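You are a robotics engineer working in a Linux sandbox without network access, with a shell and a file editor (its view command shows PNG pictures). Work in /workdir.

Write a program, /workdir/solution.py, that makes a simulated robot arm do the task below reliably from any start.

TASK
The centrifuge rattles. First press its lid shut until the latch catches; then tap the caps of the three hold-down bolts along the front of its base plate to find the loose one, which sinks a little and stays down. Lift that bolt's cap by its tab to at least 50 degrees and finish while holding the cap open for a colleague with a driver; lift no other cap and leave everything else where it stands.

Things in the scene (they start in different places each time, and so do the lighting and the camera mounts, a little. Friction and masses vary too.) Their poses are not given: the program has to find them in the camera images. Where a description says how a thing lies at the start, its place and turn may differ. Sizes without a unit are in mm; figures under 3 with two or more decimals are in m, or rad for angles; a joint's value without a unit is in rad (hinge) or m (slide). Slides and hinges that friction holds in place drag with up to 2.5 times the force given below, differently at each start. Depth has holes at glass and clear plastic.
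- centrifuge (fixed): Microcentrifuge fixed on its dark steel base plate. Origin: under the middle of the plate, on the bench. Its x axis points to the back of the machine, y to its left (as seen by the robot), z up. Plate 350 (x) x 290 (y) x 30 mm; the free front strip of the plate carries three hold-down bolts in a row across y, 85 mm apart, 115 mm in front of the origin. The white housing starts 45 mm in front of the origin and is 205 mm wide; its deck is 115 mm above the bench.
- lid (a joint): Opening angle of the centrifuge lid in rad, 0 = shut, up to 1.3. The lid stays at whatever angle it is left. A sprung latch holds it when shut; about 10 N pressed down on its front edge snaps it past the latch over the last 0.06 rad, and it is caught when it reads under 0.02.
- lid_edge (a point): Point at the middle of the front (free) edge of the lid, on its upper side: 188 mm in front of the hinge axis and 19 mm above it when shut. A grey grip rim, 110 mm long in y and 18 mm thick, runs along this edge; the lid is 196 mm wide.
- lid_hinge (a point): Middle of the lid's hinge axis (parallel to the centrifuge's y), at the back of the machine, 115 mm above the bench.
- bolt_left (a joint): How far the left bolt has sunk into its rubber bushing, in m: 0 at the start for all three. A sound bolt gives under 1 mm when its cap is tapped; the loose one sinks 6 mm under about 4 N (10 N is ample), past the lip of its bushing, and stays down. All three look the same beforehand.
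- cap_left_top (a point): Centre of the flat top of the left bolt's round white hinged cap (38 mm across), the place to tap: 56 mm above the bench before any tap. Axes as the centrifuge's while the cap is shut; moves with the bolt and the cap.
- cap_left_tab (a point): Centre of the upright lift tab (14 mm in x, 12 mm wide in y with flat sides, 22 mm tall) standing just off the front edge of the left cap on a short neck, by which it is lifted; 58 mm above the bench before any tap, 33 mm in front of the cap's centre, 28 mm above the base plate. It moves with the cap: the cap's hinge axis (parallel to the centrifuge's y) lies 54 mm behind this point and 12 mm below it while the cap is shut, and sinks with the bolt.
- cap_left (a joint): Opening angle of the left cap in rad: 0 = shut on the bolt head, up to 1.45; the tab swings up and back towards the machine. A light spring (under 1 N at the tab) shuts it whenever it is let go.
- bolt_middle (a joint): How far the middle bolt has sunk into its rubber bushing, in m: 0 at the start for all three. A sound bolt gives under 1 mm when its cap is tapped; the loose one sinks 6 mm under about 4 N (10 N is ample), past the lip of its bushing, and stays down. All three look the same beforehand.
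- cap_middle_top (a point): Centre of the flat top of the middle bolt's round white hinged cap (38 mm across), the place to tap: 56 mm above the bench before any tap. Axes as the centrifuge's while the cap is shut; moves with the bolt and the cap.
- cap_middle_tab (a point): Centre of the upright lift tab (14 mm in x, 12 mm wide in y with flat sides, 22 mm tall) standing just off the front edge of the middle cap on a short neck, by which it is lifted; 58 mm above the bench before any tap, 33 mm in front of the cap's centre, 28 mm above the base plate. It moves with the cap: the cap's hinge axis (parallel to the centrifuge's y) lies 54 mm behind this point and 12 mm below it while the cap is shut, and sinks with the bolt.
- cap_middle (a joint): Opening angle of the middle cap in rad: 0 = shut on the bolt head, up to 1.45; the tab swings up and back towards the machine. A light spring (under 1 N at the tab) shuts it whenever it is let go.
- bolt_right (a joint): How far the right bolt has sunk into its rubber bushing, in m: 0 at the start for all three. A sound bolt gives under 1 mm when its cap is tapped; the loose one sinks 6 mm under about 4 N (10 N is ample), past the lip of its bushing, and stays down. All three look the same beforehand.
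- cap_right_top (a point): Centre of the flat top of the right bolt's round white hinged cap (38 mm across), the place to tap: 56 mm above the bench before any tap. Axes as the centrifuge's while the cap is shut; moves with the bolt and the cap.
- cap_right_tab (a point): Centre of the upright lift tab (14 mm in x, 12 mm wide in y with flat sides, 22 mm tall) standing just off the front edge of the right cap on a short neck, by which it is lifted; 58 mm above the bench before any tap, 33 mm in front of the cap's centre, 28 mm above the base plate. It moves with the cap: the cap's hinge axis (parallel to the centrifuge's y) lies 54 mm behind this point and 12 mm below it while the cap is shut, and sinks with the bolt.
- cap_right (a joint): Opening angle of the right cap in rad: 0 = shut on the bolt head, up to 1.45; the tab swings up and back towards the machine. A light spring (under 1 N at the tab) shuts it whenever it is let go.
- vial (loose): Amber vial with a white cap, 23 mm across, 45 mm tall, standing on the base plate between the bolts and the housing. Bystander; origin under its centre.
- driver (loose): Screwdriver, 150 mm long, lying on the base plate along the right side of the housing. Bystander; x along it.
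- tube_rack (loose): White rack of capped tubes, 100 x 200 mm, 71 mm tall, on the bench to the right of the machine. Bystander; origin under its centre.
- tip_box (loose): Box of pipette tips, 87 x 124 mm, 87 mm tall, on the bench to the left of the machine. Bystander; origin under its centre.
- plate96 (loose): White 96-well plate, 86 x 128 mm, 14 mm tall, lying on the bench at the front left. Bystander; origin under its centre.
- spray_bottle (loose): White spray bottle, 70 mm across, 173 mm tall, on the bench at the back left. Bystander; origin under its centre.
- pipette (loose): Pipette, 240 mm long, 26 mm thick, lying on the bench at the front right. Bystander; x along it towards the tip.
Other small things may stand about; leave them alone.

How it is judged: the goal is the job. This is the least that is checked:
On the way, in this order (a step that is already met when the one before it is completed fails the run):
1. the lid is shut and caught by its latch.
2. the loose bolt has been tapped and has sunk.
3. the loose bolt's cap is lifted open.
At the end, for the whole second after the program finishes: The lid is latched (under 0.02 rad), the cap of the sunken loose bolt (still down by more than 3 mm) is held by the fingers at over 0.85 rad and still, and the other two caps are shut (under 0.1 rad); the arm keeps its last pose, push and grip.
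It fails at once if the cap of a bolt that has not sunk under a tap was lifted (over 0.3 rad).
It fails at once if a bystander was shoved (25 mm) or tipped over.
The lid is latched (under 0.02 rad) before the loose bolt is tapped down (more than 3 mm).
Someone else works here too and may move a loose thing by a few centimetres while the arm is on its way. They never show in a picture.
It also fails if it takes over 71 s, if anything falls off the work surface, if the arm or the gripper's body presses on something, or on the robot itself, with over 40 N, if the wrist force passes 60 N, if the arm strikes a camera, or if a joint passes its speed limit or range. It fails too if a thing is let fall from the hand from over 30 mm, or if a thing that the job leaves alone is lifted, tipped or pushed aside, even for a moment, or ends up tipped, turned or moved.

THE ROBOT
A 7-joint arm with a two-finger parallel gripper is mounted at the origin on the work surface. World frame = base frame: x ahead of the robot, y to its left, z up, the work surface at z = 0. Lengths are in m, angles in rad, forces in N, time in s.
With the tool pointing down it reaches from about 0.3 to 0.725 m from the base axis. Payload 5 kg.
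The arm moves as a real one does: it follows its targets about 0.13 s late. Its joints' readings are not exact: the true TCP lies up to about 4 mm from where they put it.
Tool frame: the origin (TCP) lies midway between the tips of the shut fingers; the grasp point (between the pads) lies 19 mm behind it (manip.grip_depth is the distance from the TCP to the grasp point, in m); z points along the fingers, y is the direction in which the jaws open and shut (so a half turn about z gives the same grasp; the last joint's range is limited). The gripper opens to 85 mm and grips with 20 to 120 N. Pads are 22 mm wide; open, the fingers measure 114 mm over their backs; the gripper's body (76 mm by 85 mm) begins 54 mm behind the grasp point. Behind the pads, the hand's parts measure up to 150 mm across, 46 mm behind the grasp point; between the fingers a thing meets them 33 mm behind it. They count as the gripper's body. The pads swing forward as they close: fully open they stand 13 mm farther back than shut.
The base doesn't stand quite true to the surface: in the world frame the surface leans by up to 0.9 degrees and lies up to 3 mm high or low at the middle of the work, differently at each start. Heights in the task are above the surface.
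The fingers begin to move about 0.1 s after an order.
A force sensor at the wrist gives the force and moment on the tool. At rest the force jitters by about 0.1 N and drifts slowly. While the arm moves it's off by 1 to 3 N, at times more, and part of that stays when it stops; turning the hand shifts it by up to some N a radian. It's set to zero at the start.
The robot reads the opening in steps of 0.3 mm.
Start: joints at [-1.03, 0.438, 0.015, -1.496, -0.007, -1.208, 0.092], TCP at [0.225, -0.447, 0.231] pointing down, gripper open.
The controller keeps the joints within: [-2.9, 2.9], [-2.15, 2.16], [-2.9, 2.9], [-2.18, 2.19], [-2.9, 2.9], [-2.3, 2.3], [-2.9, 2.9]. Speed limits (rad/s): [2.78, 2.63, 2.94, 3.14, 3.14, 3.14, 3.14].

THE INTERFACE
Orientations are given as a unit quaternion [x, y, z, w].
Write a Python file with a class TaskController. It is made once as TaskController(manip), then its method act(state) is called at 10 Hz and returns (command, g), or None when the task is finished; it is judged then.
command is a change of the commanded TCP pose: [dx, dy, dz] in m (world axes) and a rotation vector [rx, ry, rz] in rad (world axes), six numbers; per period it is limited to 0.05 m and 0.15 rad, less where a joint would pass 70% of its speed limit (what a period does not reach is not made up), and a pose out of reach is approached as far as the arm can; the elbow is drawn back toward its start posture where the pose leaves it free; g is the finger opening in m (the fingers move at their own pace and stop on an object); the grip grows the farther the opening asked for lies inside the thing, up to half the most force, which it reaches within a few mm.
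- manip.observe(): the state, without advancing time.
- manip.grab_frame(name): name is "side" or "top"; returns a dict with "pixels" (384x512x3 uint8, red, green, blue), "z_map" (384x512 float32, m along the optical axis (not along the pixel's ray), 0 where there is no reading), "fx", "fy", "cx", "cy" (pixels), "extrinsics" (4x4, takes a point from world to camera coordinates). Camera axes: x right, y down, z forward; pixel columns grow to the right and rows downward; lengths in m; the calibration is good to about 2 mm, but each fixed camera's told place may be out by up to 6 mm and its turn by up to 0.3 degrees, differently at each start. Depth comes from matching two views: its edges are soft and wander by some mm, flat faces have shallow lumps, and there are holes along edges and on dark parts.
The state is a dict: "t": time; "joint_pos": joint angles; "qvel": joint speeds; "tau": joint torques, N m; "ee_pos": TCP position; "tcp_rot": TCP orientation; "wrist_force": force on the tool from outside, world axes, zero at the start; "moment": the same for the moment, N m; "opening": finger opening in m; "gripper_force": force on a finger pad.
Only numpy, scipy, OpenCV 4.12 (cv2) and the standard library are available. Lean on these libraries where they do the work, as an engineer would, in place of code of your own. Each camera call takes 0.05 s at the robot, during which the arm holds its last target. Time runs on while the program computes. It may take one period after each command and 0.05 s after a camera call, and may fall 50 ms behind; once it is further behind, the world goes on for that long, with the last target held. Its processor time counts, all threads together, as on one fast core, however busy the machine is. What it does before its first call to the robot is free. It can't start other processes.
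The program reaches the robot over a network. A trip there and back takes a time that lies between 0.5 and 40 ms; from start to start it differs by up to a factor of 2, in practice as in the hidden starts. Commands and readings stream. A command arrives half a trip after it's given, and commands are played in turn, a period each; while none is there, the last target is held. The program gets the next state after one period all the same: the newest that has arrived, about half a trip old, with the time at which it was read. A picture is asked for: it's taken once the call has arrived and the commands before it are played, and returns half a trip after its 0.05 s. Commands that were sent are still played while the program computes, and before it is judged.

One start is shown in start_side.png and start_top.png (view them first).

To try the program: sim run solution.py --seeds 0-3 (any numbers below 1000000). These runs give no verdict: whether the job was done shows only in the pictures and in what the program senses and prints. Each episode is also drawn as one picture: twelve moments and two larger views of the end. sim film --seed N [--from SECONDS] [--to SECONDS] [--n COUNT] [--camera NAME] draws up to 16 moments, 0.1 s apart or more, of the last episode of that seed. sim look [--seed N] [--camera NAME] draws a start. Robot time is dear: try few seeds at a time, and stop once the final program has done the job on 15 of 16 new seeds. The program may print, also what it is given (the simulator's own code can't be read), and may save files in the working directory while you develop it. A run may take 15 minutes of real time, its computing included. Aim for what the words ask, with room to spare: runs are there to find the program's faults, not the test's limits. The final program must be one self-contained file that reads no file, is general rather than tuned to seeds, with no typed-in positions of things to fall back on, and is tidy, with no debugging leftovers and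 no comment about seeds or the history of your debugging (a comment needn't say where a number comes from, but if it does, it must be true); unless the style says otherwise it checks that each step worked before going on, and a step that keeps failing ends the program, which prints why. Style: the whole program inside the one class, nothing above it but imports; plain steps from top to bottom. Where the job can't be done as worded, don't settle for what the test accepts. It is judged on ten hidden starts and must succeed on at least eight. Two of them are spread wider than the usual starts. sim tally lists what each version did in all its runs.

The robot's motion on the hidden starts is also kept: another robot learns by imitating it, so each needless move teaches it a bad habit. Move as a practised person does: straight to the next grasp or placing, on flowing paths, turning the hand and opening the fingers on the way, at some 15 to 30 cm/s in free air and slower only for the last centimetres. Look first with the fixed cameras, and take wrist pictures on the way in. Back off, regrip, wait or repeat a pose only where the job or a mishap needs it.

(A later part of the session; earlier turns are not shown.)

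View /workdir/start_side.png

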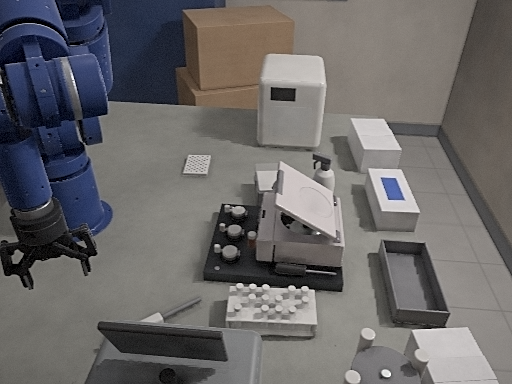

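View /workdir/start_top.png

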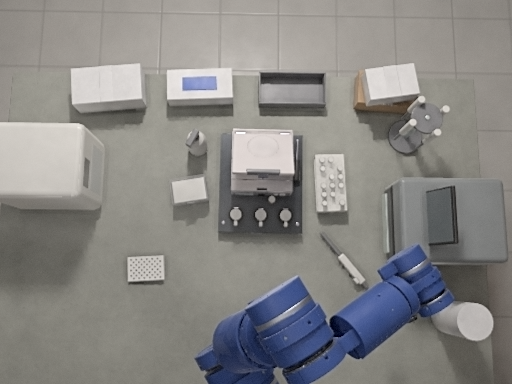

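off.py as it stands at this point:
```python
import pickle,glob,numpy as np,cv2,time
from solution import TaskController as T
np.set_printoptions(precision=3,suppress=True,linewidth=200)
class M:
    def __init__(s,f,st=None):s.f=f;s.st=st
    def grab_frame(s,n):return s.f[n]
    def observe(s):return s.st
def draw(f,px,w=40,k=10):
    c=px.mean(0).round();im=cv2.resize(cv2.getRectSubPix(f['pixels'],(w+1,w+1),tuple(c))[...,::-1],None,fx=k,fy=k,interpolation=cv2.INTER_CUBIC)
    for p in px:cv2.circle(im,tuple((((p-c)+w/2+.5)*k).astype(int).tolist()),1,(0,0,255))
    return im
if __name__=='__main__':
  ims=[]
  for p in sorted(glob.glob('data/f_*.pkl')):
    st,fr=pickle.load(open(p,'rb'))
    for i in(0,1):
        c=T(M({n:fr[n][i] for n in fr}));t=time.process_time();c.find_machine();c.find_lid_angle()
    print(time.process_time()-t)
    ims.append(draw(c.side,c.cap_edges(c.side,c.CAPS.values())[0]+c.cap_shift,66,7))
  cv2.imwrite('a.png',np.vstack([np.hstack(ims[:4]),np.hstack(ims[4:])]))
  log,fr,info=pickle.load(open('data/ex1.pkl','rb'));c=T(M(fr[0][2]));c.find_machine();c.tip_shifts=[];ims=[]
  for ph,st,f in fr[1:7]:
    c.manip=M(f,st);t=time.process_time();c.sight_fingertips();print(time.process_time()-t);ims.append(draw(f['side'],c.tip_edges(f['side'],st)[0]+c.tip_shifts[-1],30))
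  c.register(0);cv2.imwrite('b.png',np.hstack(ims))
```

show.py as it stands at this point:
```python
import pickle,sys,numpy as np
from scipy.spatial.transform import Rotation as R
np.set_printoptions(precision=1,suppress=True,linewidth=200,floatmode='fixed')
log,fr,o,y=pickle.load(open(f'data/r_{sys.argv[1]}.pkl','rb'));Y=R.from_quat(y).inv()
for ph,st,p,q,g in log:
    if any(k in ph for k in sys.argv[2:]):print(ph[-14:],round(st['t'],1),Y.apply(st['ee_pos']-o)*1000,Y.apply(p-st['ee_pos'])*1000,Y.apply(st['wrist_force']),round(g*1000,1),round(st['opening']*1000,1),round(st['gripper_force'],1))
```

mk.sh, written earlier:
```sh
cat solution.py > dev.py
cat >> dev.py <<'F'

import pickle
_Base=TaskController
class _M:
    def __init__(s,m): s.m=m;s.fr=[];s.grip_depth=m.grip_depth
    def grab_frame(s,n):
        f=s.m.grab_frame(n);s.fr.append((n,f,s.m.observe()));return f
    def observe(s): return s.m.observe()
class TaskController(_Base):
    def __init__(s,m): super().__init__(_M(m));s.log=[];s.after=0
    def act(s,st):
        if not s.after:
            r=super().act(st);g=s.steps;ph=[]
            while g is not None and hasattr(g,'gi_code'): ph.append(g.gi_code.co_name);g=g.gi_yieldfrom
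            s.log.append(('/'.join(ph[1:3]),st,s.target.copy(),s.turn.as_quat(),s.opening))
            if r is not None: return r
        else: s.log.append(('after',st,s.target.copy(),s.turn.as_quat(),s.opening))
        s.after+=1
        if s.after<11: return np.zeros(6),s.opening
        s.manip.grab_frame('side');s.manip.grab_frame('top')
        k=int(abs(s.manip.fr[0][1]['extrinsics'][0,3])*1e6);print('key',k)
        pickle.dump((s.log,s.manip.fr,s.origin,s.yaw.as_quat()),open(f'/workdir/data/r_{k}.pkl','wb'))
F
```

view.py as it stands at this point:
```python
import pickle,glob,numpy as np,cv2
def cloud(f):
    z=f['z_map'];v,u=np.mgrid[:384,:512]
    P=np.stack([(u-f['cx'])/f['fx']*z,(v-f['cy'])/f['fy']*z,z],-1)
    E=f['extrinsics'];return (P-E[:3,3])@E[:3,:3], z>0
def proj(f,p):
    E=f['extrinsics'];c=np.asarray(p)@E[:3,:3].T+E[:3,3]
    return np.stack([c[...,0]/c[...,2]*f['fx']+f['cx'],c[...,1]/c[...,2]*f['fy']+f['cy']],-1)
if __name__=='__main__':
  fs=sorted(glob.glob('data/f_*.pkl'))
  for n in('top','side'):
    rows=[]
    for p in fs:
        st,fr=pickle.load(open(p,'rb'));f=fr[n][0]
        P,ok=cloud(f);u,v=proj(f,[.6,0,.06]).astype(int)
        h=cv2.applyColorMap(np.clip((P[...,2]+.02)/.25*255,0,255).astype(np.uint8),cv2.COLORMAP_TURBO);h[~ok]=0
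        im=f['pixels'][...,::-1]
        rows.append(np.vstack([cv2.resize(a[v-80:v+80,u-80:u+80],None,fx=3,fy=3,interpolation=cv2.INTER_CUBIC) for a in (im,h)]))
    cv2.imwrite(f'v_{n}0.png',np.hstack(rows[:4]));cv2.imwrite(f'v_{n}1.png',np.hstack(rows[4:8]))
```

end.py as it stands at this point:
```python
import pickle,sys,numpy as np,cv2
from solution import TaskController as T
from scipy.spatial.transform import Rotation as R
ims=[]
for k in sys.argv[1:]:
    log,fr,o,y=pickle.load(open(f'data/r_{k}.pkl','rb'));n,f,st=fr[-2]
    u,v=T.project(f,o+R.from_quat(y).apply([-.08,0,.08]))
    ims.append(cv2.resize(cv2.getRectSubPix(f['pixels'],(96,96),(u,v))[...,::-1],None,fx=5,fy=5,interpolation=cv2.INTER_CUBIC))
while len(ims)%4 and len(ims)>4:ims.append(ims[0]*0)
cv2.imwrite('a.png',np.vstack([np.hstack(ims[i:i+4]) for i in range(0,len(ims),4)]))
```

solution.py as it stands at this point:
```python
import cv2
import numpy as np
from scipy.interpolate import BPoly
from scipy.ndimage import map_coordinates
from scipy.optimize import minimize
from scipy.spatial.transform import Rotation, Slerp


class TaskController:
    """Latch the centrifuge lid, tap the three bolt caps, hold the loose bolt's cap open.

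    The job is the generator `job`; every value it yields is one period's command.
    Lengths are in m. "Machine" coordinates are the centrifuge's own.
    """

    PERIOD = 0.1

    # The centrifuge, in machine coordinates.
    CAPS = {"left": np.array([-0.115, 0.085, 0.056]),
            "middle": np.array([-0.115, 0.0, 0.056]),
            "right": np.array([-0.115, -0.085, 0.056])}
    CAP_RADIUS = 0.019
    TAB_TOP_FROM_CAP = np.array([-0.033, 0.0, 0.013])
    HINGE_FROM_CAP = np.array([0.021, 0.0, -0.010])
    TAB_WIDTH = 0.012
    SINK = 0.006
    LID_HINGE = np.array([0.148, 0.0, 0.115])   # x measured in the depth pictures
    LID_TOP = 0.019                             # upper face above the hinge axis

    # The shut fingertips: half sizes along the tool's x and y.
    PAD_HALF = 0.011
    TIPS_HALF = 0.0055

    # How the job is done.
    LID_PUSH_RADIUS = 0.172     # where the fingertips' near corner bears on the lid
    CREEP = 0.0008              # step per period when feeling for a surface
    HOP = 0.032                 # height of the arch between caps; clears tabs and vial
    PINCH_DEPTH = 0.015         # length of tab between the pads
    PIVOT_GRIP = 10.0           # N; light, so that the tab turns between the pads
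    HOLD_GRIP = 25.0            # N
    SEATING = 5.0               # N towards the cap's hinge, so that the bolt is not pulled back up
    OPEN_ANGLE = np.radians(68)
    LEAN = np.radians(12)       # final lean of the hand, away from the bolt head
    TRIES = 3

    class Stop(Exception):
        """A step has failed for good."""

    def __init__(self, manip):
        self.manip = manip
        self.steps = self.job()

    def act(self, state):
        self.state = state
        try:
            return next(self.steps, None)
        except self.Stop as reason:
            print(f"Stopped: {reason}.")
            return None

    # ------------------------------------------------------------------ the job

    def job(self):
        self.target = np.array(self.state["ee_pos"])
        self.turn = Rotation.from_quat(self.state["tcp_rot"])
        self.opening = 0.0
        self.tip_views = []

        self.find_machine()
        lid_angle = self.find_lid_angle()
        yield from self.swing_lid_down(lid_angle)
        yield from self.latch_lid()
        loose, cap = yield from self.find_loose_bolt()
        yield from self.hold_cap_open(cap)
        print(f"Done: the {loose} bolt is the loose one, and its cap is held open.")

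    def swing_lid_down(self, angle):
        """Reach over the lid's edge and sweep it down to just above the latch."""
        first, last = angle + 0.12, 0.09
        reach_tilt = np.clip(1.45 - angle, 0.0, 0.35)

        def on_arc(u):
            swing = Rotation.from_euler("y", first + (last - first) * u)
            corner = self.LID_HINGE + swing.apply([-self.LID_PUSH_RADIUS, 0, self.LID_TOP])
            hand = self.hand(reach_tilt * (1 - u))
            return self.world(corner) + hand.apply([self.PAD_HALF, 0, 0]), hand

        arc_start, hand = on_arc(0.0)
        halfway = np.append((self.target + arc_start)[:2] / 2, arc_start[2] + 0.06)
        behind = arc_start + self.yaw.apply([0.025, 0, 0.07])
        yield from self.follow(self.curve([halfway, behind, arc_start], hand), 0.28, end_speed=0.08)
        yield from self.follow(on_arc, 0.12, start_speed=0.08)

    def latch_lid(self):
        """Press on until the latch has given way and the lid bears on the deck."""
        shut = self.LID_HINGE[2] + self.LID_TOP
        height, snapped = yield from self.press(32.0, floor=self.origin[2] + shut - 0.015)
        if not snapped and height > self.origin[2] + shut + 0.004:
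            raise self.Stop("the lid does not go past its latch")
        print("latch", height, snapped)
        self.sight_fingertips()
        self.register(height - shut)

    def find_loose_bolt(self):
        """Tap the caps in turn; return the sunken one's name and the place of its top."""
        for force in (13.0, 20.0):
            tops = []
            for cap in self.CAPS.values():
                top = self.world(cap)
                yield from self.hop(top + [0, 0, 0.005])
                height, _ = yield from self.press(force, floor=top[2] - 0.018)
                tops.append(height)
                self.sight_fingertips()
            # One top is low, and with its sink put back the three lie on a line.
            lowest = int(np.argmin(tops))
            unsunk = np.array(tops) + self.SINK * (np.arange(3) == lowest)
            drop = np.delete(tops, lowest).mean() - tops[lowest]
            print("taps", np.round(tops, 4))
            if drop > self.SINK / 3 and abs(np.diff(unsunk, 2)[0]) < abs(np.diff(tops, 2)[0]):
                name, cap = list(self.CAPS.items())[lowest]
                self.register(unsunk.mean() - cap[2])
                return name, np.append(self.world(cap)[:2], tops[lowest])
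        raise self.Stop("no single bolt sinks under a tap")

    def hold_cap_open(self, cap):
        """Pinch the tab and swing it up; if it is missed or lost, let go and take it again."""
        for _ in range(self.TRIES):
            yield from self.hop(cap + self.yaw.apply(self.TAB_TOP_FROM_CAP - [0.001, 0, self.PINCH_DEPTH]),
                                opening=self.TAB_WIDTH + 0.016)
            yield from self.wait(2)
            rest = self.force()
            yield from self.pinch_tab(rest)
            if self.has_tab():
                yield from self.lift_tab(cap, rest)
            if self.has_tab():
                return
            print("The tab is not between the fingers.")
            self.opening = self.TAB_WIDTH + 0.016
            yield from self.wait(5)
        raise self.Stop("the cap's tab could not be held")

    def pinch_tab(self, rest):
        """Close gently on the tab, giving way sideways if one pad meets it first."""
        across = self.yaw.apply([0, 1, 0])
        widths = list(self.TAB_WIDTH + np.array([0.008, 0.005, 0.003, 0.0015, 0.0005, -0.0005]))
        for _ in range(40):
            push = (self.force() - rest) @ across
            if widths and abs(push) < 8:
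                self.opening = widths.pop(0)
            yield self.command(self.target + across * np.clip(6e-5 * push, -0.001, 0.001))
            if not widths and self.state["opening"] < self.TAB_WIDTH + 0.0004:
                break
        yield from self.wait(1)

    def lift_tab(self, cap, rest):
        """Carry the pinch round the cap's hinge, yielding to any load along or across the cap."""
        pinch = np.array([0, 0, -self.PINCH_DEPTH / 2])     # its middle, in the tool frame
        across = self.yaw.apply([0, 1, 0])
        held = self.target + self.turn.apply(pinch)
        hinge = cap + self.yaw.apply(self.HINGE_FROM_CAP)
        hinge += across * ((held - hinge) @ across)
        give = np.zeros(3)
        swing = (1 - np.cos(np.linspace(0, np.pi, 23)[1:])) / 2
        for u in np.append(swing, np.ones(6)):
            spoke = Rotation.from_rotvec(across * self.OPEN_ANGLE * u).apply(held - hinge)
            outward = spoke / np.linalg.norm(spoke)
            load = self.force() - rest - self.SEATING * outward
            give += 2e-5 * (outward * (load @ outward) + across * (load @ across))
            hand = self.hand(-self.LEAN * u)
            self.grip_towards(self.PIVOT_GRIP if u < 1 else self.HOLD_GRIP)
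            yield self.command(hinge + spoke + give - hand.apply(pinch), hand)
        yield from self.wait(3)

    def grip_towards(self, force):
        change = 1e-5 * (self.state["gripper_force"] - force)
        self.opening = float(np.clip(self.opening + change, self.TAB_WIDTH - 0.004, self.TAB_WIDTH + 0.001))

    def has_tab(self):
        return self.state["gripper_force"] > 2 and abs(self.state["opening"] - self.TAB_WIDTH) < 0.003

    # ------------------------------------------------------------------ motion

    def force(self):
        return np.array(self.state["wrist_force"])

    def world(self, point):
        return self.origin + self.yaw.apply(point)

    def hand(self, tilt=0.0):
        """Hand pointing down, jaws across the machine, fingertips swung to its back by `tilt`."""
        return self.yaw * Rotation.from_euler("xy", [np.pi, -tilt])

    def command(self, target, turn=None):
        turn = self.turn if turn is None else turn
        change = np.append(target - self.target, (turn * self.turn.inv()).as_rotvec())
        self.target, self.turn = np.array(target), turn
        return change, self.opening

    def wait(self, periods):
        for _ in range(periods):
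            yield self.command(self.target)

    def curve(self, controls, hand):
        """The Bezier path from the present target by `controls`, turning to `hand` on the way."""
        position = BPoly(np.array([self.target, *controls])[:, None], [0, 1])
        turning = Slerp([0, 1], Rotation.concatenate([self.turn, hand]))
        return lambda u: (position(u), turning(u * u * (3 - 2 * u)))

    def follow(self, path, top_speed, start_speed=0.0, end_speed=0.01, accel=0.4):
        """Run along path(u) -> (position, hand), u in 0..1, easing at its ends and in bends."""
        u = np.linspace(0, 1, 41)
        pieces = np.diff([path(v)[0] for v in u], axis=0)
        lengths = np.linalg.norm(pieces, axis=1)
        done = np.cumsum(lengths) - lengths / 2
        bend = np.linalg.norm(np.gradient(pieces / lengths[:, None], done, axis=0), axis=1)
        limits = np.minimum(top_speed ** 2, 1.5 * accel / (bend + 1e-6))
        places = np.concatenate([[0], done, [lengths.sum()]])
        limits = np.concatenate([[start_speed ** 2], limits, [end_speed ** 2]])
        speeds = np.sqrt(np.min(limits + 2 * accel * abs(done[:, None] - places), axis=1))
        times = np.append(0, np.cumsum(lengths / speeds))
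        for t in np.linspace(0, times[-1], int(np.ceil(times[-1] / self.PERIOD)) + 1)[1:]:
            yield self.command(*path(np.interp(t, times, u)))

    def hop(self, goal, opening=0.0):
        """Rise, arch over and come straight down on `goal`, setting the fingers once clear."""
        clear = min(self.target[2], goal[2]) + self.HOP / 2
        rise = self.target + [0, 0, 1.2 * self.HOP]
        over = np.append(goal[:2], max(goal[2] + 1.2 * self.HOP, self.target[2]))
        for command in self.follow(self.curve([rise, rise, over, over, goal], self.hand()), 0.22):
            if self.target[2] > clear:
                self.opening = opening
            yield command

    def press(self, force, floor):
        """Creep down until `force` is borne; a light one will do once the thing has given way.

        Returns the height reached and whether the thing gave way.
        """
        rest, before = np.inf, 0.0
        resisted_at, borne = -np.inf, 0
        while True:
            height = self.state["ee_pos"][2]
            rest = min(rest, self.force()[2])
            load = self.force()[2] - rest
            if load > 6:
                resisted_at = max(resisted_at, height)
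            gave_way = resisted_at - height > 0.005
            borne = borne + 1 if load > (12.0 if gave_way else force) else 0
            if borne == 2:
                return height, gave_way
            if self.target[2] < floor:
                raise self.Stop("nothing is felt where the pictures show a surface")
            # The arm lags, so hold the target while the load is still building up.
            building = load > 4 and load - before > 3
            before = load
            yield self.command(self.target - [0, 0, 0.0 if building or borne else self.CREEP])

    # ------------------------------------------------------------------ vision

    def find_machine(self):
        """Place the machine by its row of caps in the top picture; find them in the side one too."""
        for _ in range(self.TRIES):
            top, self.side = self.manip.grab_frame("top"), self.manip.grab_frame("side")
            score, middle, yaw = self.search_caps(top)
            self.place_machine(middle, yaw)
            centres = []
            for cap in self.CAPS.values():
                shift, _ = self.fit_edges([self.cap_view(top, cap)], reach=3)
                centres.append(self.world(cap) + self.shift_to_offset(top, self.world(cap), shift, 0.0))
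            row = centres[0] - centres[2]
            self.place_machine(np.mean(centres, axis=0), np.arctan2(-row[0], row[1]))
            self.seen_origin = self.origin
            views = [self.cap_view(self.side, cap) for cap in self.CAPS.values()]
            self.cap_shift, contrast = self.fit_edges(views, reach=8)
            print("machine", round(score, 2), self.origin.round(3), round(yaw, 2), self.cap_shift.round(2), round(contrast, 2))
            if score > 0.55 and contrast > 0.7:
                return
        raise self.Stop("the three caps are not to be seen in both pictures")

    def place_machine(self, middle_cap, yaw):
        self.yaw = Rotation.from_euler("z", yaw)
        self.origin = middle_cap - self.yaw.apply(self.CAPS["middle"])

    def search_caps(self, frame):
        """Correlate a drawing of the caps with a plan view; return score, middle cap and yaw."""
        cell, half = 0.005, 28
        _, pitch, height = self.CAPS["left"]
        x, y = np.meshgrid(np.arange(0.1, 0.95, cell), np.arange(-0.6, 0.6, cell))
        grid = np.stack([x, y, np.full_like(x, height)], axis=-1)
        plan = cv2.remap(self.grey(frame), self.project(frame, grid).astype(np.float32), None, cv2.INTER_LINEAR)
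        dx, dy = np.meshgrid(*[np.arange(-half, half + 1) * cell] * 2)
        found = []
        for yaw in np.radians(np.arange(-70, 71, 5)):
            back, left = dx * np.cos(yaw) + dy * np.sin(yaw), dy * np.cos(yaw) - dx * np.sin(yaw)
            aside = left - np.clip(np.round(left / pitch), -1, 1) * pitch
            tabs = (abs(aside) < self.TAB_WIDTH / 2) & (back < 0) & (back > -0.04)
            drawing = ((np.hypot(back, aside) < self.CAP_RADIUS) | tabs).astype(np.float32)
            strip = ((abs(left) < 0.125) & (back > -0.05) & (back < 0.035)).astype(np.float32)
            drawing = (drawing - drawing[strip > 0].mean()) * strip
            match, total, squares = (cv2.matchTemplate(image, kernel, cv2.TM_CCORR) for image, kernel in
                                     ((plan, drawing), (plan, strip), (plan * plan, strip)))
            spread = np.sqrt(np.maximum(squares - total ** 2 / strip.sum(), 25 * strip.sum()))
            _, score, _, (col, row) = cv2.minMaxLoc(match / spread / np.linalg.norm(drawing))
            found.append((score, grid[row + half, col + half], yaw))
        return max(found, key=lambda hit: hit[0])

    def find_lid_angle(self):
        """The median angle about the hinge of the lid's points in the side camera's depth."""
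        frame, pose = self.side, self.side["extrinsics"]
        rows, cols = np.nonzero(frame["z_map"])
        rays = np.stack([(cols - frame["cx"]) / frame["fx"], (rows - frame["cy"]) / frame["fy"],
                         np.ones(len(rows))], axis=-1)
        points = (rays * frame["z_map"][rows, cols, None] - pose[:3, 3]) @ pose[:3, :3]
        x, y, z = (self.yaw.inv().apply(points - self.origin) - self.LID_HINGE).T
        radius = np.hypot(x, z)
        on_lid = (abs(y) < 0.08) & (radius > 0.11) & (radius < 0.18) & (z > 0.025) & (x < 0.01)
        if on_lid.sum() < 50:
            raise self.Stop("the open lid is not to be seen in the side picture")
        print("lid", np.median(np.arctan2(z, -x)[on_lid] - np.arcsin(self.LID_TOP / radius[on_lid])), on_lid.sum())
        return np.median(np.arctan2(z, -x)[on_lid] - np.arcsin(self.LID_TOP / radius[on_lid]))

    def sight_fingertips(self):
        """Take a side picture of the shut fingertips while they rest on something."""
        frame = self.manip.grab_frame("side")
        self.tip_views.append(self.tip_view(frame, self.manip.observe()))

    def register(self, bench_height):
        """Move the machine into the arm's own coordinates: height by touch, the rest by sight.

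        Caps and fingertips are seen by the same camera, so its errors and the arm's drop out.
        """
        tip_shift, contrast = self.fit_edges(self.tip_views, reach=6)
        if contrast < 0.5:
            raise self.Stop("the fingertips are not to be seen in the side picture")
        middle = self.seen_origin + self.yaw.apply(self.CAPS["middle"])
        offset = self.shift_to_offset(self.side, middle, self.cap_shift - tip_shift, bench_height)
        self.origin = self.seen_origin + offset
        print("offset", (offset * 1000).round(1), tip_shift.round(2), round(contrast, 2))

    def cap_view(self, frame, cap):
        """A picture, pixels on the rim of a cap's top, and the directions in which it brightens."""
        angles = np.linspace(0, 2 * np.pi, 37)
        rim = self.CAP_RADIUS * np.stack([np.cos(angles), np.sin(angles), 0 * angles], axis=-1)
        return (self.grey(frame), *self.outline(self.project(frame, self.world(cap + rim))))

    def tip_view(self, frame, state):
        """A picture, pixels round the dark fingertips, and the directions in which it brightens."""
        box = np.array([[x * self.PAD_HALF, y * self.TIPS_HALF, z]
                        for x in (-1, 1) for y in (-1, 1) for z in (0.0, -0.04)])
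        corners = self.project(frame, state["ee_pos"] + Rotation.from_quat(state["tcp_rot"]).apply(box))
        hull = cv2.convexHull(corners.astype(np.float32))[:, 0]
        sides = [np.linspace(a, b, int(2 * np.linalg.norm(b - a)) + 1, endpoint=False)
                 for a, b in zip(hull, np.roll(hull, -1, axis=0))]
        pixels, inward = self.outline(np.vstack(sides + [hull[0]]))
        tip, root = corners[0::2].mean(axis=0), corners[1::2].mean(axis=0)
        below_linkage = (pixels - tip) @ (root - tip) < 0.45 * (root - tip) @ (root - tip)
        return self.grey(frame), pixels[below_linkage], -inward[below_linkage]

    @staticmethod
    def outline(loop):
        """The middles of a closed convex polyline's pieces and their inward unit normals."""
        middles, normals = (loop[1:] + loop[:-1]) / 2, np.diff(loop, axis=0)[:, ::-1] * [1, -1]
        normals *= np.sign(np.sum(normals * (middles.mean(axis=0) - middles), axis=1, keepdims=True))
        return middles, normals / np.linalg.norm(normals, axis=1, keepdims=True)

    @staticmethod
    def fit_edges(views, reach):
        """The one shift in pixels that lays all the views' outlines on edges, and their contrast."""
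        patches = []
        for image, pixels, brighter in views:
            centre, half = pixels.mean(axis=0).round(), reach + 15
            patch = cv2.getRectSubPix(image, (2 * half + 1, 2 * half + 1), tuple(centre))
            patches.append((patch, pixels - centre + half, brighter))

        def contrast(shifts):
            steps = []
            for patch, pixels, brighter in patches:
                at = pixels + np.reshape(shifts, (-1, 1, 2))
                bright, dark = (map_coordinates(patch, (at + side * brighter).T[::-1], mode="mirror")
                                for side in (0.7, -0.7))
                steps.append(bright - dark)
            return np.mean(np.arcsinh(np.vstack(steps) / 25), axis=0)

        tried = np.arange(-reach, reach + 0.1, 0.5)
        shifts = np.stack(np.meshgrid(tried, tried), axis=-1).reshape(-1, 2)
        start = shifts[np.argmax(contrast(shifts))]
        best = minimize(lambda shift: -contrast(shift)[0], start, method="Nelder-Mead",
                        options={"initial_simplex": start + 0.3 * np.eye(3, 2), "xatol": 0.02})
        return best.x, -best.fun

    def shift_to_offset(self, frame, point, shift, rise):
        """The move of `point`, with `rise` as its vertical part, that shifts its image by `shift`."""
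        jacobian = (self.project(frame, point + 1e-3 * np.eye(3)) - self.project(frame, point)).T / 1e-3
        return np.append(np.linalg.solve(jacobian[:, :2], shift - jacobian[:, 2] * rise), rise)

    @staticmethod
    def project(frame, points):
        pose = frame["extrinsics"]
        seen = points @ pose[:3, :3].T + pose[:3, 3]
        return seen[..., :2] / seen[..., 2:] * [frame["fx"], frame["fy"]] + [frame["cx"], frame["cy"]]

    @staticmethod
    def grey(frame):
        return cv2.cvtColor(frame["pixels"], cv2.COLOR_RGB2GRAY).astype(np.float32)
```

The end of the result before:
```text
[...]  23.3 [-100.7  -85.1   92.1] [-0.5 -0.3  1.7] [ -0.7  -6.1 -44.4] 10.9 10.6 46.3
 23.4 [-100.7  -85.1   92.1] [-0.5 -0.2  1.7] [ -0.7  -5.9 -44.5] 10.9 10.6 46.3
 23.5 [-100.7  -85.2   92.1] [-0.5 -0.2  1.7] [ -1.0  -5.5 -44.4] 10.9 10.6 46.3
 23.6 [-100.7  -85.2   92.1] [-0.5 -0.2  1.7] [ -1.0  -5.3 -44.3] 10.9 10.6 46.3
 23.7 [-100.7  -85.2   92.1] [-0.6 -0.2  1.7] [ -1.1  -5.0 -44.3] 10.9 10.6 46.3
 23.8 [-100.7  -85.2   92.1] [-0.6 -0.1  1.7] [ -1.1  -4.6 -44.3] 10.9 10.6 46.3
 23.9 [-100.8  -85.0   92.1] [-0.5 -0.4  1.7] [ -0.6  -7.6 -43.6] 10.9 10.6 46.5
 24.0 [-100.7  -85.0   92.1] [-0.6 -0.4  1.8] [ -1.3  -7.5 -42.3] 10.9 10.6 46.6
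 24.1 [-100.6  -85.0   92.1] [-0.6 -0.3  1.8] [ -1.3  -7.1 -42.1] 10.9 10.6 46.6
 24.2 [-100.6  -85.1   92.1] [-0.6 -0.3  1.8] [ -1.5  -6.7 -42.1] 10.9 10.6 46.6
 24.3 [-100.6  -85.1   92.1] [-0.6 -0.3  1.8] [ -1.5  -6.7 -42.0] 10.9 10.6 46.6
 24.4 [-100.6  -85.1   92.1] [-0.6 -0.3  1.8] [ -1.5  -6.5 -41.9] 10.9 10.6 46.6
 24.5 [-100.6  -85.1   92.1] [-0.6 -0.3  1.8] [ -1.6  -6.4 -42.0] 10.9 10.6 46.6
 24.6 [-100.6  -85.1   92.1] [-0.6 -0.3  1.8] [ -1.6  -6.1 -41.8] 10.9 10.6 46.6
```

```bash
cd /workdir; python3 - <<'E'
import re
s=open('solution.py').read()
s=s.replace("SEATING = 5.0               # N towards the cap's hinge, so that the bolt is not pulled back up","SEATING = 2.0               # N towards the cap's hinge, so as not to pull on the bolt")
s=s.replace("""np.append(swing, np.ones(6))""","np.append(swing, np.ones(5))")
s=s.replace("""hand.apply(pinch), hand)
        yield from self.wait(3)
""","""hand.apply(pinch), hand)
        # Stay where the arm has come to rest, so that it does not go on leaning on the cap.
        yield self.command(self.state["ee_pos"])
        yield from self.wait(3)
""")
s=s.replace("top + [0, 0, 0.005]","top + [0, 0, 0.006]")
s=s.replace("""            top, self.side = self.manip""","""            self.top, self.side = self.manip""")
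s=s.replace("self.search_caps(top)","self.search_caps(self.top)").replace("self.cap_view(top, cap)","self.cap_view(self.top, cap)").replace("self.shift_to_offset(top, ","self.shift_to_offset(self.top, ")
a=s.index("    def find_lid_angle");b=s.index("    def sight_fingertips")
s=s[:a]+'''    def find_lid_angle(self):
        """The median angle about the hinge of the lid's points in the top camera's depth."""
        frame, pose = self.top, self.top["extrinsics"]
        rows, cols = np.nonzero(frame["z_map"])
        rays = np.stack([(cols - frame["cx"]) / frame["fx"], (rows - frame["cy"]) / frame["fy"],
                         np.ones(len(rows))], axis=-1)
        points = (rays * frame["z_map"][rows, cols, None] - pose[:3, 3]) @ pose[:3, :3]
        points = self.yaw.inv().apply(points - self.origin)
        on_bench = (np.hypot(points[:, 0], points[:, 1]) < 0.35) & (abs(points[:, 2]) < 0.025)
        points[:, 2] -= np.median(points[on_bench, 2])
        x, y, z = (points - self.LID_HINGE).T
        radius = np.hypot(x, z)
        on_lid = (abs(y) < 0.08) & (radius > 0.11) & (radius < 0.18) & (z > 0.025) & (x < 0.01)
        if on_lid.sum() < 50:
            raise self.Stop("the open lid is not to be seen in the top picture")
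        return np.median(np.arctan2(z, -x)[on_lid] - np.arcsin(self.LID_TOP / radius[on_lid]))

'''+s[b:]
s=re.sub(r' *print\("(latch|taps|machine|offset)".*\n','',s)
open('solution.py','w').write(s)
E
python3 - <<'E'
from off import *
for p in sorted(glob.glob('data/f_*.pkl')):
    st,fr=pickle.load(open(p,'rb'));c=T(M({n:fr[n][0] for n in fr}));c.find_machine();print(c.find_lid_angle())
E
cat > summ.py <<'E'
import pickle,sys,numpy as np,itertools
from scipy.spatial.transform import Rotation as R
for k in sys.argv[1:]:
    log,fr,o,y=pickle.load(open(f'data/r_{k}.pkl','rb'));Y=R.from_quat(y).inv()
    L=lambda key:[l for l in log if key in l[0]]
    P=lambda l:Y.apply(l[1]['ee_pos']-o)*1000;F=lambda ls:max(np.linalg.norm(l[1]['wrist_force']) for l in ls)
    groups=[(p,list(g)) for p,g in itertools.groupby(log,lambda l:l[0])]
    taps=[g for p,g in groups if p=='find_loose_bolt/press'];pin=L('pinch')[-1];A=L('after')
    cap=round(P(pin)[1]/85)*85;h=np.array([-94,min(P(g[-1])[2] for g in taps)-10])
    def el(l):
        p=Y.apply(l[1]['ee_pos']+R.from_quat(l[1]['tcp_rot']).apply([0,0,-.0075])-o)[[0,2]]*1000-h;return np.degrees(np.arctan2(p[1],-p[0])),np.linalg.norm(p)
    arc=[l for l in L('swing')];con=[i for i,l in enumerate(arc) if l[1]['gripper_force']>.5 and i>20]
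    print(k,'o',o[:2].round(2),'yaw %.2f'%-Y.as_rotvec()[2],'lidF %.0f latchF %.0f'%(F(arc),F(L('latch'))),'lid z %.1f'%P(L('latch')[-1])[2],'taps',[round(float(P(g[-1])[2]),1) for g in taps],'dy %.1f'%(P(pin)[1]-cap),'pinchF %.0f liftF %.0f'%(F(L('pinch')),F(L('lift'))),'ang %.0f dr %.1f'%(el(A[-1])[0]-el(pin)[0],el(A[-1])[1]-el(pin)[1]),'endF %.0f grip %.0f move %.2f'%(F(A),A[-1][1]['gripper_force'],np.linalg.norm(P(A[-1])-P(A[0]))),'q4 %.2f'%min(l[1]['joint_pos'][3] for l in log),'n',len(groups))
E
sh mk.sh; sim run dev.py --seeds 100-105 | grep -v drawn | tee out; K=$(grep -o 'key [0-9]*' out|cut -c5-); python3 summ.py $K; python3 end.py $K
```

View /workdir/a.png

```text
0.8191719466953611
0.6892297885050003
0.638077398396582
0.793644661513822
0.579578354601503
0.8678340113673934
0.6020014033821286
0.8297167245677439
seed 100: ran (24.2 s, 0.37 s of it while the program computed)
  peaks (forces smoothed over 0.04 s; joint_speed as a share of its limit): {'wrist_N': 24.81, 'joint_speed': 0.18}
  printed:
    Done: the left bolt is the loose one, and its cap is held open.
    key 25229
seed 101: ran (24.07 s, 0.33 s of it while the program computed)
  peaks (forces smoothed over 0.04 s; joint_speed as a share of its limit): {'wrist_N': 27.41, 'joint_speed': 0.19}
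  printed:
    Done: the left bolt is the loose one, and its cap is held open.
    key 3084
seed 102: ran (23.59 s, 0.48 s of it while the program computed)
  peaks (forces smoothed over 0.04 s; joint_speed as a share of its limit): {'wrist_N': 32.36, 'joint_speed': 0.19}
  printed:
    Done: the right bolt is the loose one, and its cap is held open.
    key 9317
seed 103: ran (23.71 s, 0.38 s of it while the program computed)
  peaks (forces smoothed over 0.04 s; joint_speed as a share of its limit): {'wrist_N': 33.71, 'joint_speed': 0.21}
  printed:
    Done: the left bolt is the loose one, and its cap is held open.
    key 1407
seed 104: ran (23.71 s, 0.5 s of it while the program computed)
  peaks (forces smoothed over 0.04 s; joint_speed as a share of its limit): {'wrist_N': 26.49, 'joint_speed': 0.2}
  printed:
    Done: the middle bolt is the loose one, and its cap is held open.
    key 25062
seed 105: ran (22.07 s, 0.17 s of it while the program computed)
  peaks (forces smoothed over 0.04 s; joint_speed as a share of its limit): {'wrist_N': 24.59, 'joint_speed': 0.18}
  printed:
    Done: the right bolt is the loose one, and its cap is held open.
    key 5029
6 run
25229 o [0.62 0.12] yaw 0.10 lidF 3 latchF 19 lid z 134.1 taps [50.1, 56.2, 56.1] dy -0.8 pinchF 2 liftF 17 ang 70 dr -0.1 endF 17 grip 23 move 0.30 q4 -1.72 n 14
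3084 o [ 0.61 -0.02] yaw 0.03 lidF 7 latchF 19 lid z 134.4 taps [49.5, 56.3, 56.6] dy 0.2 pinchF 6 liftF 17 ang 70 dr -0.3 endF 27 grip 24 move 0.36 q4 -1.82 n 14
9317 o [0.6  0.11] yaw 0.15 lidF 6 latchF 22 lid z 133.3 taps [56.7, 56.4, 49.6] dy -1.2 pinchF 5 liftF 15 ang 70 dr -1.6 endF 26 grip 24 move 0.38 q4 -1.80 n 14
1407 o [0.6  0.03] yaw 0.17 lidF 3 latchF 18 lid z 133.9 taps [50.3, 56.4, 56.1] dy -0.6 pinchF 1 liftF 17 ang 70 dr -1.1 endF 28 grip 24 move 0.36 q4 -1.86 n 14
25062 o [0.6  0.09] yaw 0.26 lidF 4 latchF 21 lid z 134.5 taps [56.8, 50.0, 55.4] dy -0.4 pinchF 1 liftF 16 ang 70 dr -0.7 endF 26 grip 24 move 0.36 q4 -1.81 n 14
5029 o [0.6  0.03] yaw -0.31 lidF 19 latchF 24 lid z 132.4 taps [55.8, 56.0, 50.4] dy -1.0 pinchF 4 liftF 18 ang 71 dr -0.2 endF 18 grip 22 move 0.35 q4 -1.91 n 14
```

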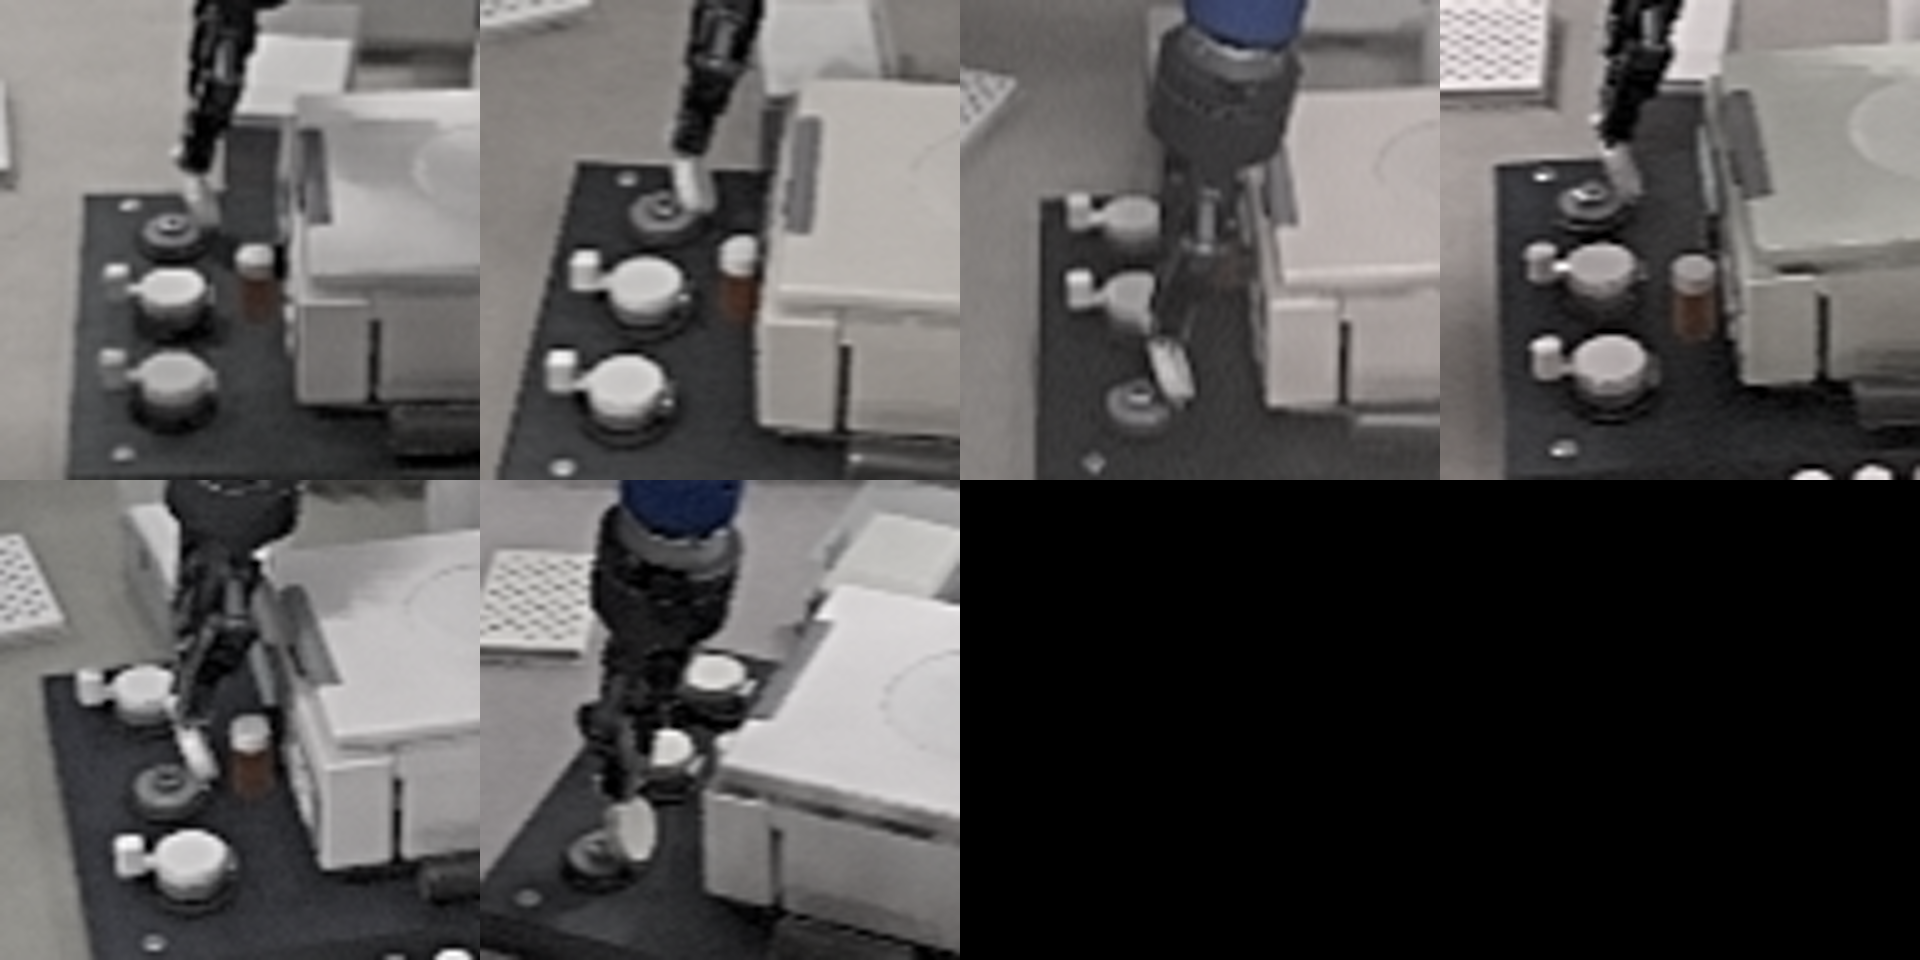

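```bash
cd /workdir; python3 show.py 5029 swing latch | tail -42| cut -c1-100; python3 show.py 3084 lift after | tail -28; python3 - <<'E'
import pickle,numpy as np
for k in(25062,9317):
    log,fr,o,y=pickle.load(open(f'data/r_{k}.pkl','rb'))
    t=np.array([l[1]['t'] for l in log]);print([(log[i][0],round(t[i],1),round(d,2)) for i,d in enumerate(np.diff(t)) if d>.14])
log,fr,o,y=pickle.load(open(f'data/r_5029.pkl','rb'));print(o)
log,fr,o,y=pickle.load(open(f'data/r_3084.pkl','rb'))
from scipy.spatial.transform import Rotation as R
for l in log[-22:]:print(((R.from_quat(l[3])*R.from_quat(l[1]['tcp_rot']).inv()).as_rotvec()*1000).round(1),(l[1]['qvel']*1000).round(0))
E
```

```text
id_down/follow 2.4 [  -4.7 -154.2  313.7] [34.5 57.0 -4.4] [-0.4 -0.8  0.3] 0.0 0.0 0.0
id_down/follow 2.5 [   8.0 -130.1  314.3] [34.0 57.3 -6.9] [-0.7  1.5 -0.2] 0.0 0.0 0.0
id_down/follow 2.6 [  20.7 -105.9  314.0] [ 32.9  57.0 -10.0] [-0.9 -0.0  0.1] 0.0 0.0 0.0
id_down/follow 2.7 [ 33.1 -81.6 312.6] [ 29.9  53.4 -13.7] [-0.2 -0.3 -0.6] 0.0 0.0 0.0
id_down/follow 2.8 [ 44.9 -57.6 309.6] [ 25.0  46.3 -17.4] [-0.8  0.4  0.6] 0.0 0.0 0.0
id_down/follow 2.9 [ 54.9 -35.5 304.8] [ 18.9  36.7 -21.1] [-0.5  0.5  0.4] 0.0 0.0 0.0
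id_down/follow 3.0 [ 64.0 -16.4 298.0] [ 10.2  24.5 -24.0] [-1.0 -0.6 -0.8] 0.0 0.0 0.0
id_down/follow 3.1 [ 70.1   1.4 290.3] [  1.8   8.6 -25.7] [-0.6 -0.4 -0.8] 0.0 0.0 0.0
id_down/follow 3.2 [ 72.3  13.9 282.0] [ -8.3  -3.9 -22.7] [-1.1  0.2 -0.3] 0.0 0.0 0.0
id_down/follow 3.3 [ 69.8  16.0 272.1] [-14.9  -6.0 -19.8] [-0.4  0.4 -0.9] 0.0 0.0 0.0
id_down/follow 3.4 [ 65.2  11.7 265.0] [-19.0  -1.7 -20.2] [-1.6 -0.5 -0.1] 0.0 0.0 0.0
id_down/follow 3.5 [ 60.3  12.2 258.9] [-22.3  -2.2 -22.2] [-0.9  0.0  0.6] 0.0 0.0 0.0
id_down/follow 3.6 [ 51.3  11.6 250.2] [-20.8  -1.6 -22.2] [-0.4  1.2  6.1] 0.0 -0.0 1.9
id_down/follow 3.7 [ 42.7  11.2 241.3] [-19.3  -1.1 -22.3] [0.9 0.2 3.7] 0.0 -0.0 1.3
id_down/follow 3.8 [ 34.4  10.8 232.2] [-17.4  -0.7 -22.7] [1.8 1.3 1.6] 0.0 -0.0 1.4
id_down/follow 3.9 [ 26.5  10.5 222.6] [-15.4  -0.4 -23.0] [1.7 1.3 3.0] 0.0 -0.0 1.4
id_down/follow 4.0 [ 19.1  10.4 212.4] [-13.2  -0.4 -23.1] [2.7 1.4 1.8] 0.0 -0.0 1.9
id_down/follow 4.1 [ 12.0  10.5 201.6] [-10.7  -0.5 -22.8] [ 7.9 -0.4 -1.6] 0.0 -0.0 4.4
id_down/follow 4.2 [  5.6  10.6 190.3] [ -8.2  -0.6 -22.3] [17.6 -4.3 -5.8] 0.0 0.0 8.7
id_down/follow 4.3 [  1.0  10.6 179.9] [ -6.6  -0.5 -22.2] [17.3 -2.3 -3.4] 0.0 0.0 8.2
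id_down/follow 4.4 [ -3.1  10.2 169.6] [ -4.2  -0.2 -19.0] [6.9 1.8 2.3] 0.0 0.0 1.9
id_down/follow 4.5 [ -7.6   9.0 158.9] [ -0.5   1.0 -12.2] [5.5 3.5 1.6] 0.0 -0.0 2.4
atch_lid/press 4.6 [ -9.9   8.4 150.2] [ 1.9  1.6 -4.3] [4.9 4.8 1.3] 0.0 -0.0 2.5
atch_lid/press 4.7 [-11.1   8.7 144.9] [3.0 1.4 0.3] [6.0 0.0 1.3] 0.0 0.0 2.9
atch_lid/press 4.8 [-11.5   9.0 142.7] [3.4 1.0 1.7] [ 7.4 -5.8  1.8] 0.0 0.0 3.4
atch_lid/press 4.9 [-11.5   8.6 142.4] [3.4 1.4 1.1] [7.4 0.7 2.7] 0.0 -0.0 3.8
atch_lid/press 5.0 [-11.5   8.2 142.4] [3.5 1.8 0.4] [7.5 6.9 3.4] 0.0 -0.0 4.1
atch_lid/press 5.1 [-11.7   8.3 142.0] [3.6 1.8 0.0] [10.2  7.4  6.4] 0.0 -0.0 6.1
atch_lid/press 5.2 [-11.8   8.2 141.5] [ 3.7  1.8 -0.3] [12.4  8.4  8.6] 0.0 -0.0 7.5
atch_lid/press 5.3 [-11.8   8.2 141.1] [3.7 1.8 0.1] [10.6  7.8 14.9] 0.0 -0.0 9.7
atch_lid/press 5.4 [-11.8   8.2 140.7] [3.7 1.8 0.5] [ 8.9  8.2 21.0] 0.0 -0.0 12.2
atch_lid/press 5.5 [-12.0   8.2 140.1] [3.9 1.8 0.3] [11.1  8.3  8.9] 0.0 -0.0 7.2
atch_lid/press 5.6 [-12.0   8.2 139.7] [ 4.0  1.8 -0.1] [11.3  8.3  8.2] 0.0 -0.0 7.1
atch_lid/press 5.7 [-12.1   8.2 139.2] [ 4.0  1.8 -0.5] [10.3  8.2  9.3] 0.0 -0.0 7.1
atch_lid/press 5.8 [-12.2   8.2 138.4] [ 4.1  1.8 -0.4] [10.1  8.3  7.3] 0.0 -0.0 6.5
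atch_lid/press 5.9 [-12.4   8.2 137.4] [ 4.3  1.9 -0.2] [10.7  8.5  5.3] 0.0 -0.0 5.9
atch_lid/press 6.0 [-12.5   8.2 136.4] [ 4.4  1.9 -0.1] [10.4  7.9  3.9] 0.0 -0.0 5.4
atch_lid/press 6.1 [-12.6   8.2 135.5] [4.6 1.9 0.1] [10.2  8.5  3.3] 0.0 -0.0 5.0
atch_lid/press 6.2 [-12.8   8.2 134.6] [4.7 1.9 0.1] [9.8 8.6 2.6] 0.0 -0.0 4.5
atch_lid/press 6.3 [-12.9   8.1 133.8] [4.8 1.9 0.2] [9.7 8.1 1.8] 0.0 -0.0 4.4
atch_lid/press 6.4 [-13.3   7.5 132.9] [5.2 2.5 0.2] [8.0 6.7 2.6] 0.0 -0.0 4.1
atch_lid/press 6.5 [-13.2   7.5 132.4] [5.2 2.5 0.8] [ 5.6  7.2 17.6] 0.0 -0.0 8.7
_open/lift_tab 19.8 [-126.5   85.5   81.1] [7.1 0.9 1.4] [ 0.7  0.7 -6.8] 11.5 11.8 9.2
_open/lift_tab 19.9 [-122.7   85.5   83.7] [7.2 0.9 0.4] [ 0.5  0.6 -6.9] 11.5 11.8 9.1
_open/lift_tab 20.0 [-118.9   85.5   85.8] [ 7.0  0.9 -0.6] [-0.1  0.2 -6.5] 11.5 11.8 9.3
_open/lift_tab 20.1 [-115.2   85.5   87.5] [ 6.5  0.9 -1.4] [-1.0  0.7 -4.6] 11.5 11.8 9.5
_open/lift_tab 20.2 [-111.9   85.4   88.6] [ 6.0  1.1 -2.0] [-3.5  1.4 -1.3] 11.5 11.8 10.0
_open/lift_tab 20.3 [-109.4   85.6   88.9] [ 5.7  0.9 -1.5] [-7.5  0.0 14.1] 11.5 11.8 11.9
_open/lift_tab 20.4 [-106.7   85.6   89.0] [ 4.5  0.9 -1.2] [-6.7 -0.4 15.6] 11.5 11.8 12.2
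_open/lift_tab 20.5 [-104.0   85.5   89.4] [ 2.8  1.0 -1.3] [-4.7  0.4  7.3] 11.5 11.8 11.3
_open/lift_tab 20.6 [-102.1   85.6   89.7] [ 1.3  0.9 -1.5] [-4.0 -0.4  3.2] 11.4 11.8 10.8
_open/lift_tab 20.7 [-101.0   85.6   89.8] [ 0.2  0.9 -1.5] [-4.3 -0.9  6.8] 11.3 11.8 11.2
_open/lift_tab 20.8 [-100.7   85.7   89.7] [-0.1  0.8 -1.2] [-5.1 -1.8 11.4] 11.1 11.8 12.8
_open/lift_tab 20.9 [-100.7   85.6   89.8] [-0.2  0.8 -1.1] [-5.2 -1.4  9.6] 11.0 11.5 15.4
_open/lift_tab 21.0 [-100.7   85.6   89.7] [-0.2  0.9 -1.0] [-4.8 -1.2 10.2] 11.0 11.5 17.9
_open/lift_tab 21.1 [-100.7   85.6   89.7] [-0.2  0.8 -0.8] [-4.8 -1.2 11.4] 10.9 11.5 20.0
_open/lift_tab 21.2 [-100.7   85.6   89.7] [0.0 0.0 0.0] [-4.8 -1.2 12.7] 10.9 11.5 21.5
_open/lift_tab 21.3 [-100.8   85.6   89.7] [0.0 0.0 0.0] [-4.7 -0.6 13.4] 10.9 11.5 22.5
_open/lift_tab 21.4 [-100.9   85.4   89.7] [0.2 0.2 0.0] [-3.9  0.9 13.5] 10.9 11.5 22.6
_open/lift_tab 21.5 [-100.9   85.3   89.7] [0.2 0.3 0.1] [-4.0  1.7 15.6] 10.9 11.5 22.8
after 21.7 [-100.8   85.3   89.6] [0.1 0.3 0.1] [-4.2  1.8 17.7] 10.9 11.5 23.1
after 21.8 [-100.8   85.3   89.6] [0.1 0.3 0.1] [-4.4  1.9 18.9] 10.9 11.5 23.2
after 21.9 [-100.8   85.3   89.6] [0.0 0.3 0.1] [-4.8  1.7 20.0] 10.9 11.5 23.4
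after 22.0 [-100.7   85.3   89.6] [-0.0  0.3  0.2] [-5.1  1.7 21.2] 10.9 11.5 23.5
after 22.1 [-100.7   85.3   89.5] [-0.0  0.3  0.2] [-5.2  1.9 22.0] 10.9 11.5 23.6
after 22.2 [-100.7   85.3   89.5] [-0.1  0.3  0.2] [-5.4  2.1 23.0] 10.9 11.5 23.7
after 22.3 [-100.6   85.3   89.5] [-0.1  0.3  0.2] [-5.6  2.0 23.6] 10.9 11.5 23.8
after 22.4 [-100.6   85.3   89.5] [-0.1  0.3  0.2] [-5.8  2.2 24.5] 10.9 11.5 23.9
after 22.5 [-100.6   85.3   89.5] [-0.2  0.3  0.2] [-6.0  2.1 25.2] 10.9 11.5 24.0
after 22.6 [-100.5   85.3   89.5] [-0.2  0.3  0.3] [-6.1  2.1 26.2] 10.9 11.5 24.1
[('swing_lid_down/follow', np.float64(0.0), np.float64(0.72)), ('find_loose_bolt/hop', np.float64(7.3), np.float64(0.17)), ('find_loose_bolt/hop', np.float64(9.9), np.float64(0.17)), ('find_loose_bolt/hop', np.float64(13.4), np.float64(0.16)), ('hold_cap_open/hop', np.float64(15.9), np.float64(0.17))]
[('swing_lid_down/follow', np.float64(0.0), np.float64(0.64)), ('find_loose_bolt/hop', np.float64(7.7), np.float64(0.17)), ('find_loose_bolt/hop', np.float64(10.3), np.float64(0.16)), ('find_loose_bolt/hop', np.float64(12.6), np.float64(0.17)), ('hold_cap_open/hop', np.float64(15.8), np.float64(0.23))]
[0.59889558 0.02783441 0.00260115]
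[-0.6 15.1  1. ] [ -43.   74.   57.  161.  -32. -148.   17.]
[-0.5 10.5  0.9] [ -33.   54.   48.  116.  -30. -110.   16.]
[-0.   6.   0.8] [-24.  36.  42.  67. -29. -72.  16.]
[0.2 2.9 0.2] [-13.  11.  21.  23. -13. -28.   8.]
[0.2 2.2 0.4] [-7. -0.  8.  1. -6. -5.  6.]
[0.3 1.8 0.5] [-5. -0. 10.  1. -7. -4.  5.]
[0.4 1.5 0.4] [-6.  0. 11.  1. -8. -4.  5.]
[0.5 1.3 0.4] [-7. -0. 10. -0. -6. -3.  5.]
[0.5 0.9 0.3] [-8.  0.  9. -0. -4. -6. -0.]
[0.2 0.2 0.5] [-13.   0.  12.   0.  -2.  -5.   0.]
[-0.2 -0.2  0.6] [-7. -1. 10. -1. -6. -2.  1.]
[-0.3 -0.4  0.1] [-4.  0.  8. -1. -7. -1.  0.]
[-0.2 -0.5  0.2] [-5.  1.  7.  0. -4. -1. 26.]
[-0.2 -0.5  0.1] [-4. -1.  8. -1. -5. -0. -0.]
[-0.2 -0.6 -0.2] [-5. -1.  7.  0. -5. -2. 10.]
[-0.1 -0.7  0.2] [-4. -0.  7.  1. -5. -1.  0.]
[-0.2 -0.8 -0.1] [-4.  0.  7. -0. -4. -1.  0.]
[-0.  -0.9  0.4] [-4. -1.  6. -0. -4. -2.  0.]
[-0.1 -1.   0.1] [-4.  0.  6. -1. -5. -0.  0.]
[-0.1 -1.  -0.1] [-4.  0.  6. -0. -4. -1. 18.]
[-0.  -1.1  0.3] [-4.  0.  6. -0. -4. -1.  0.]
[-0.1 -1.1  0.1] [-3.  0.  5.  0. -4. -2. -0.]
```

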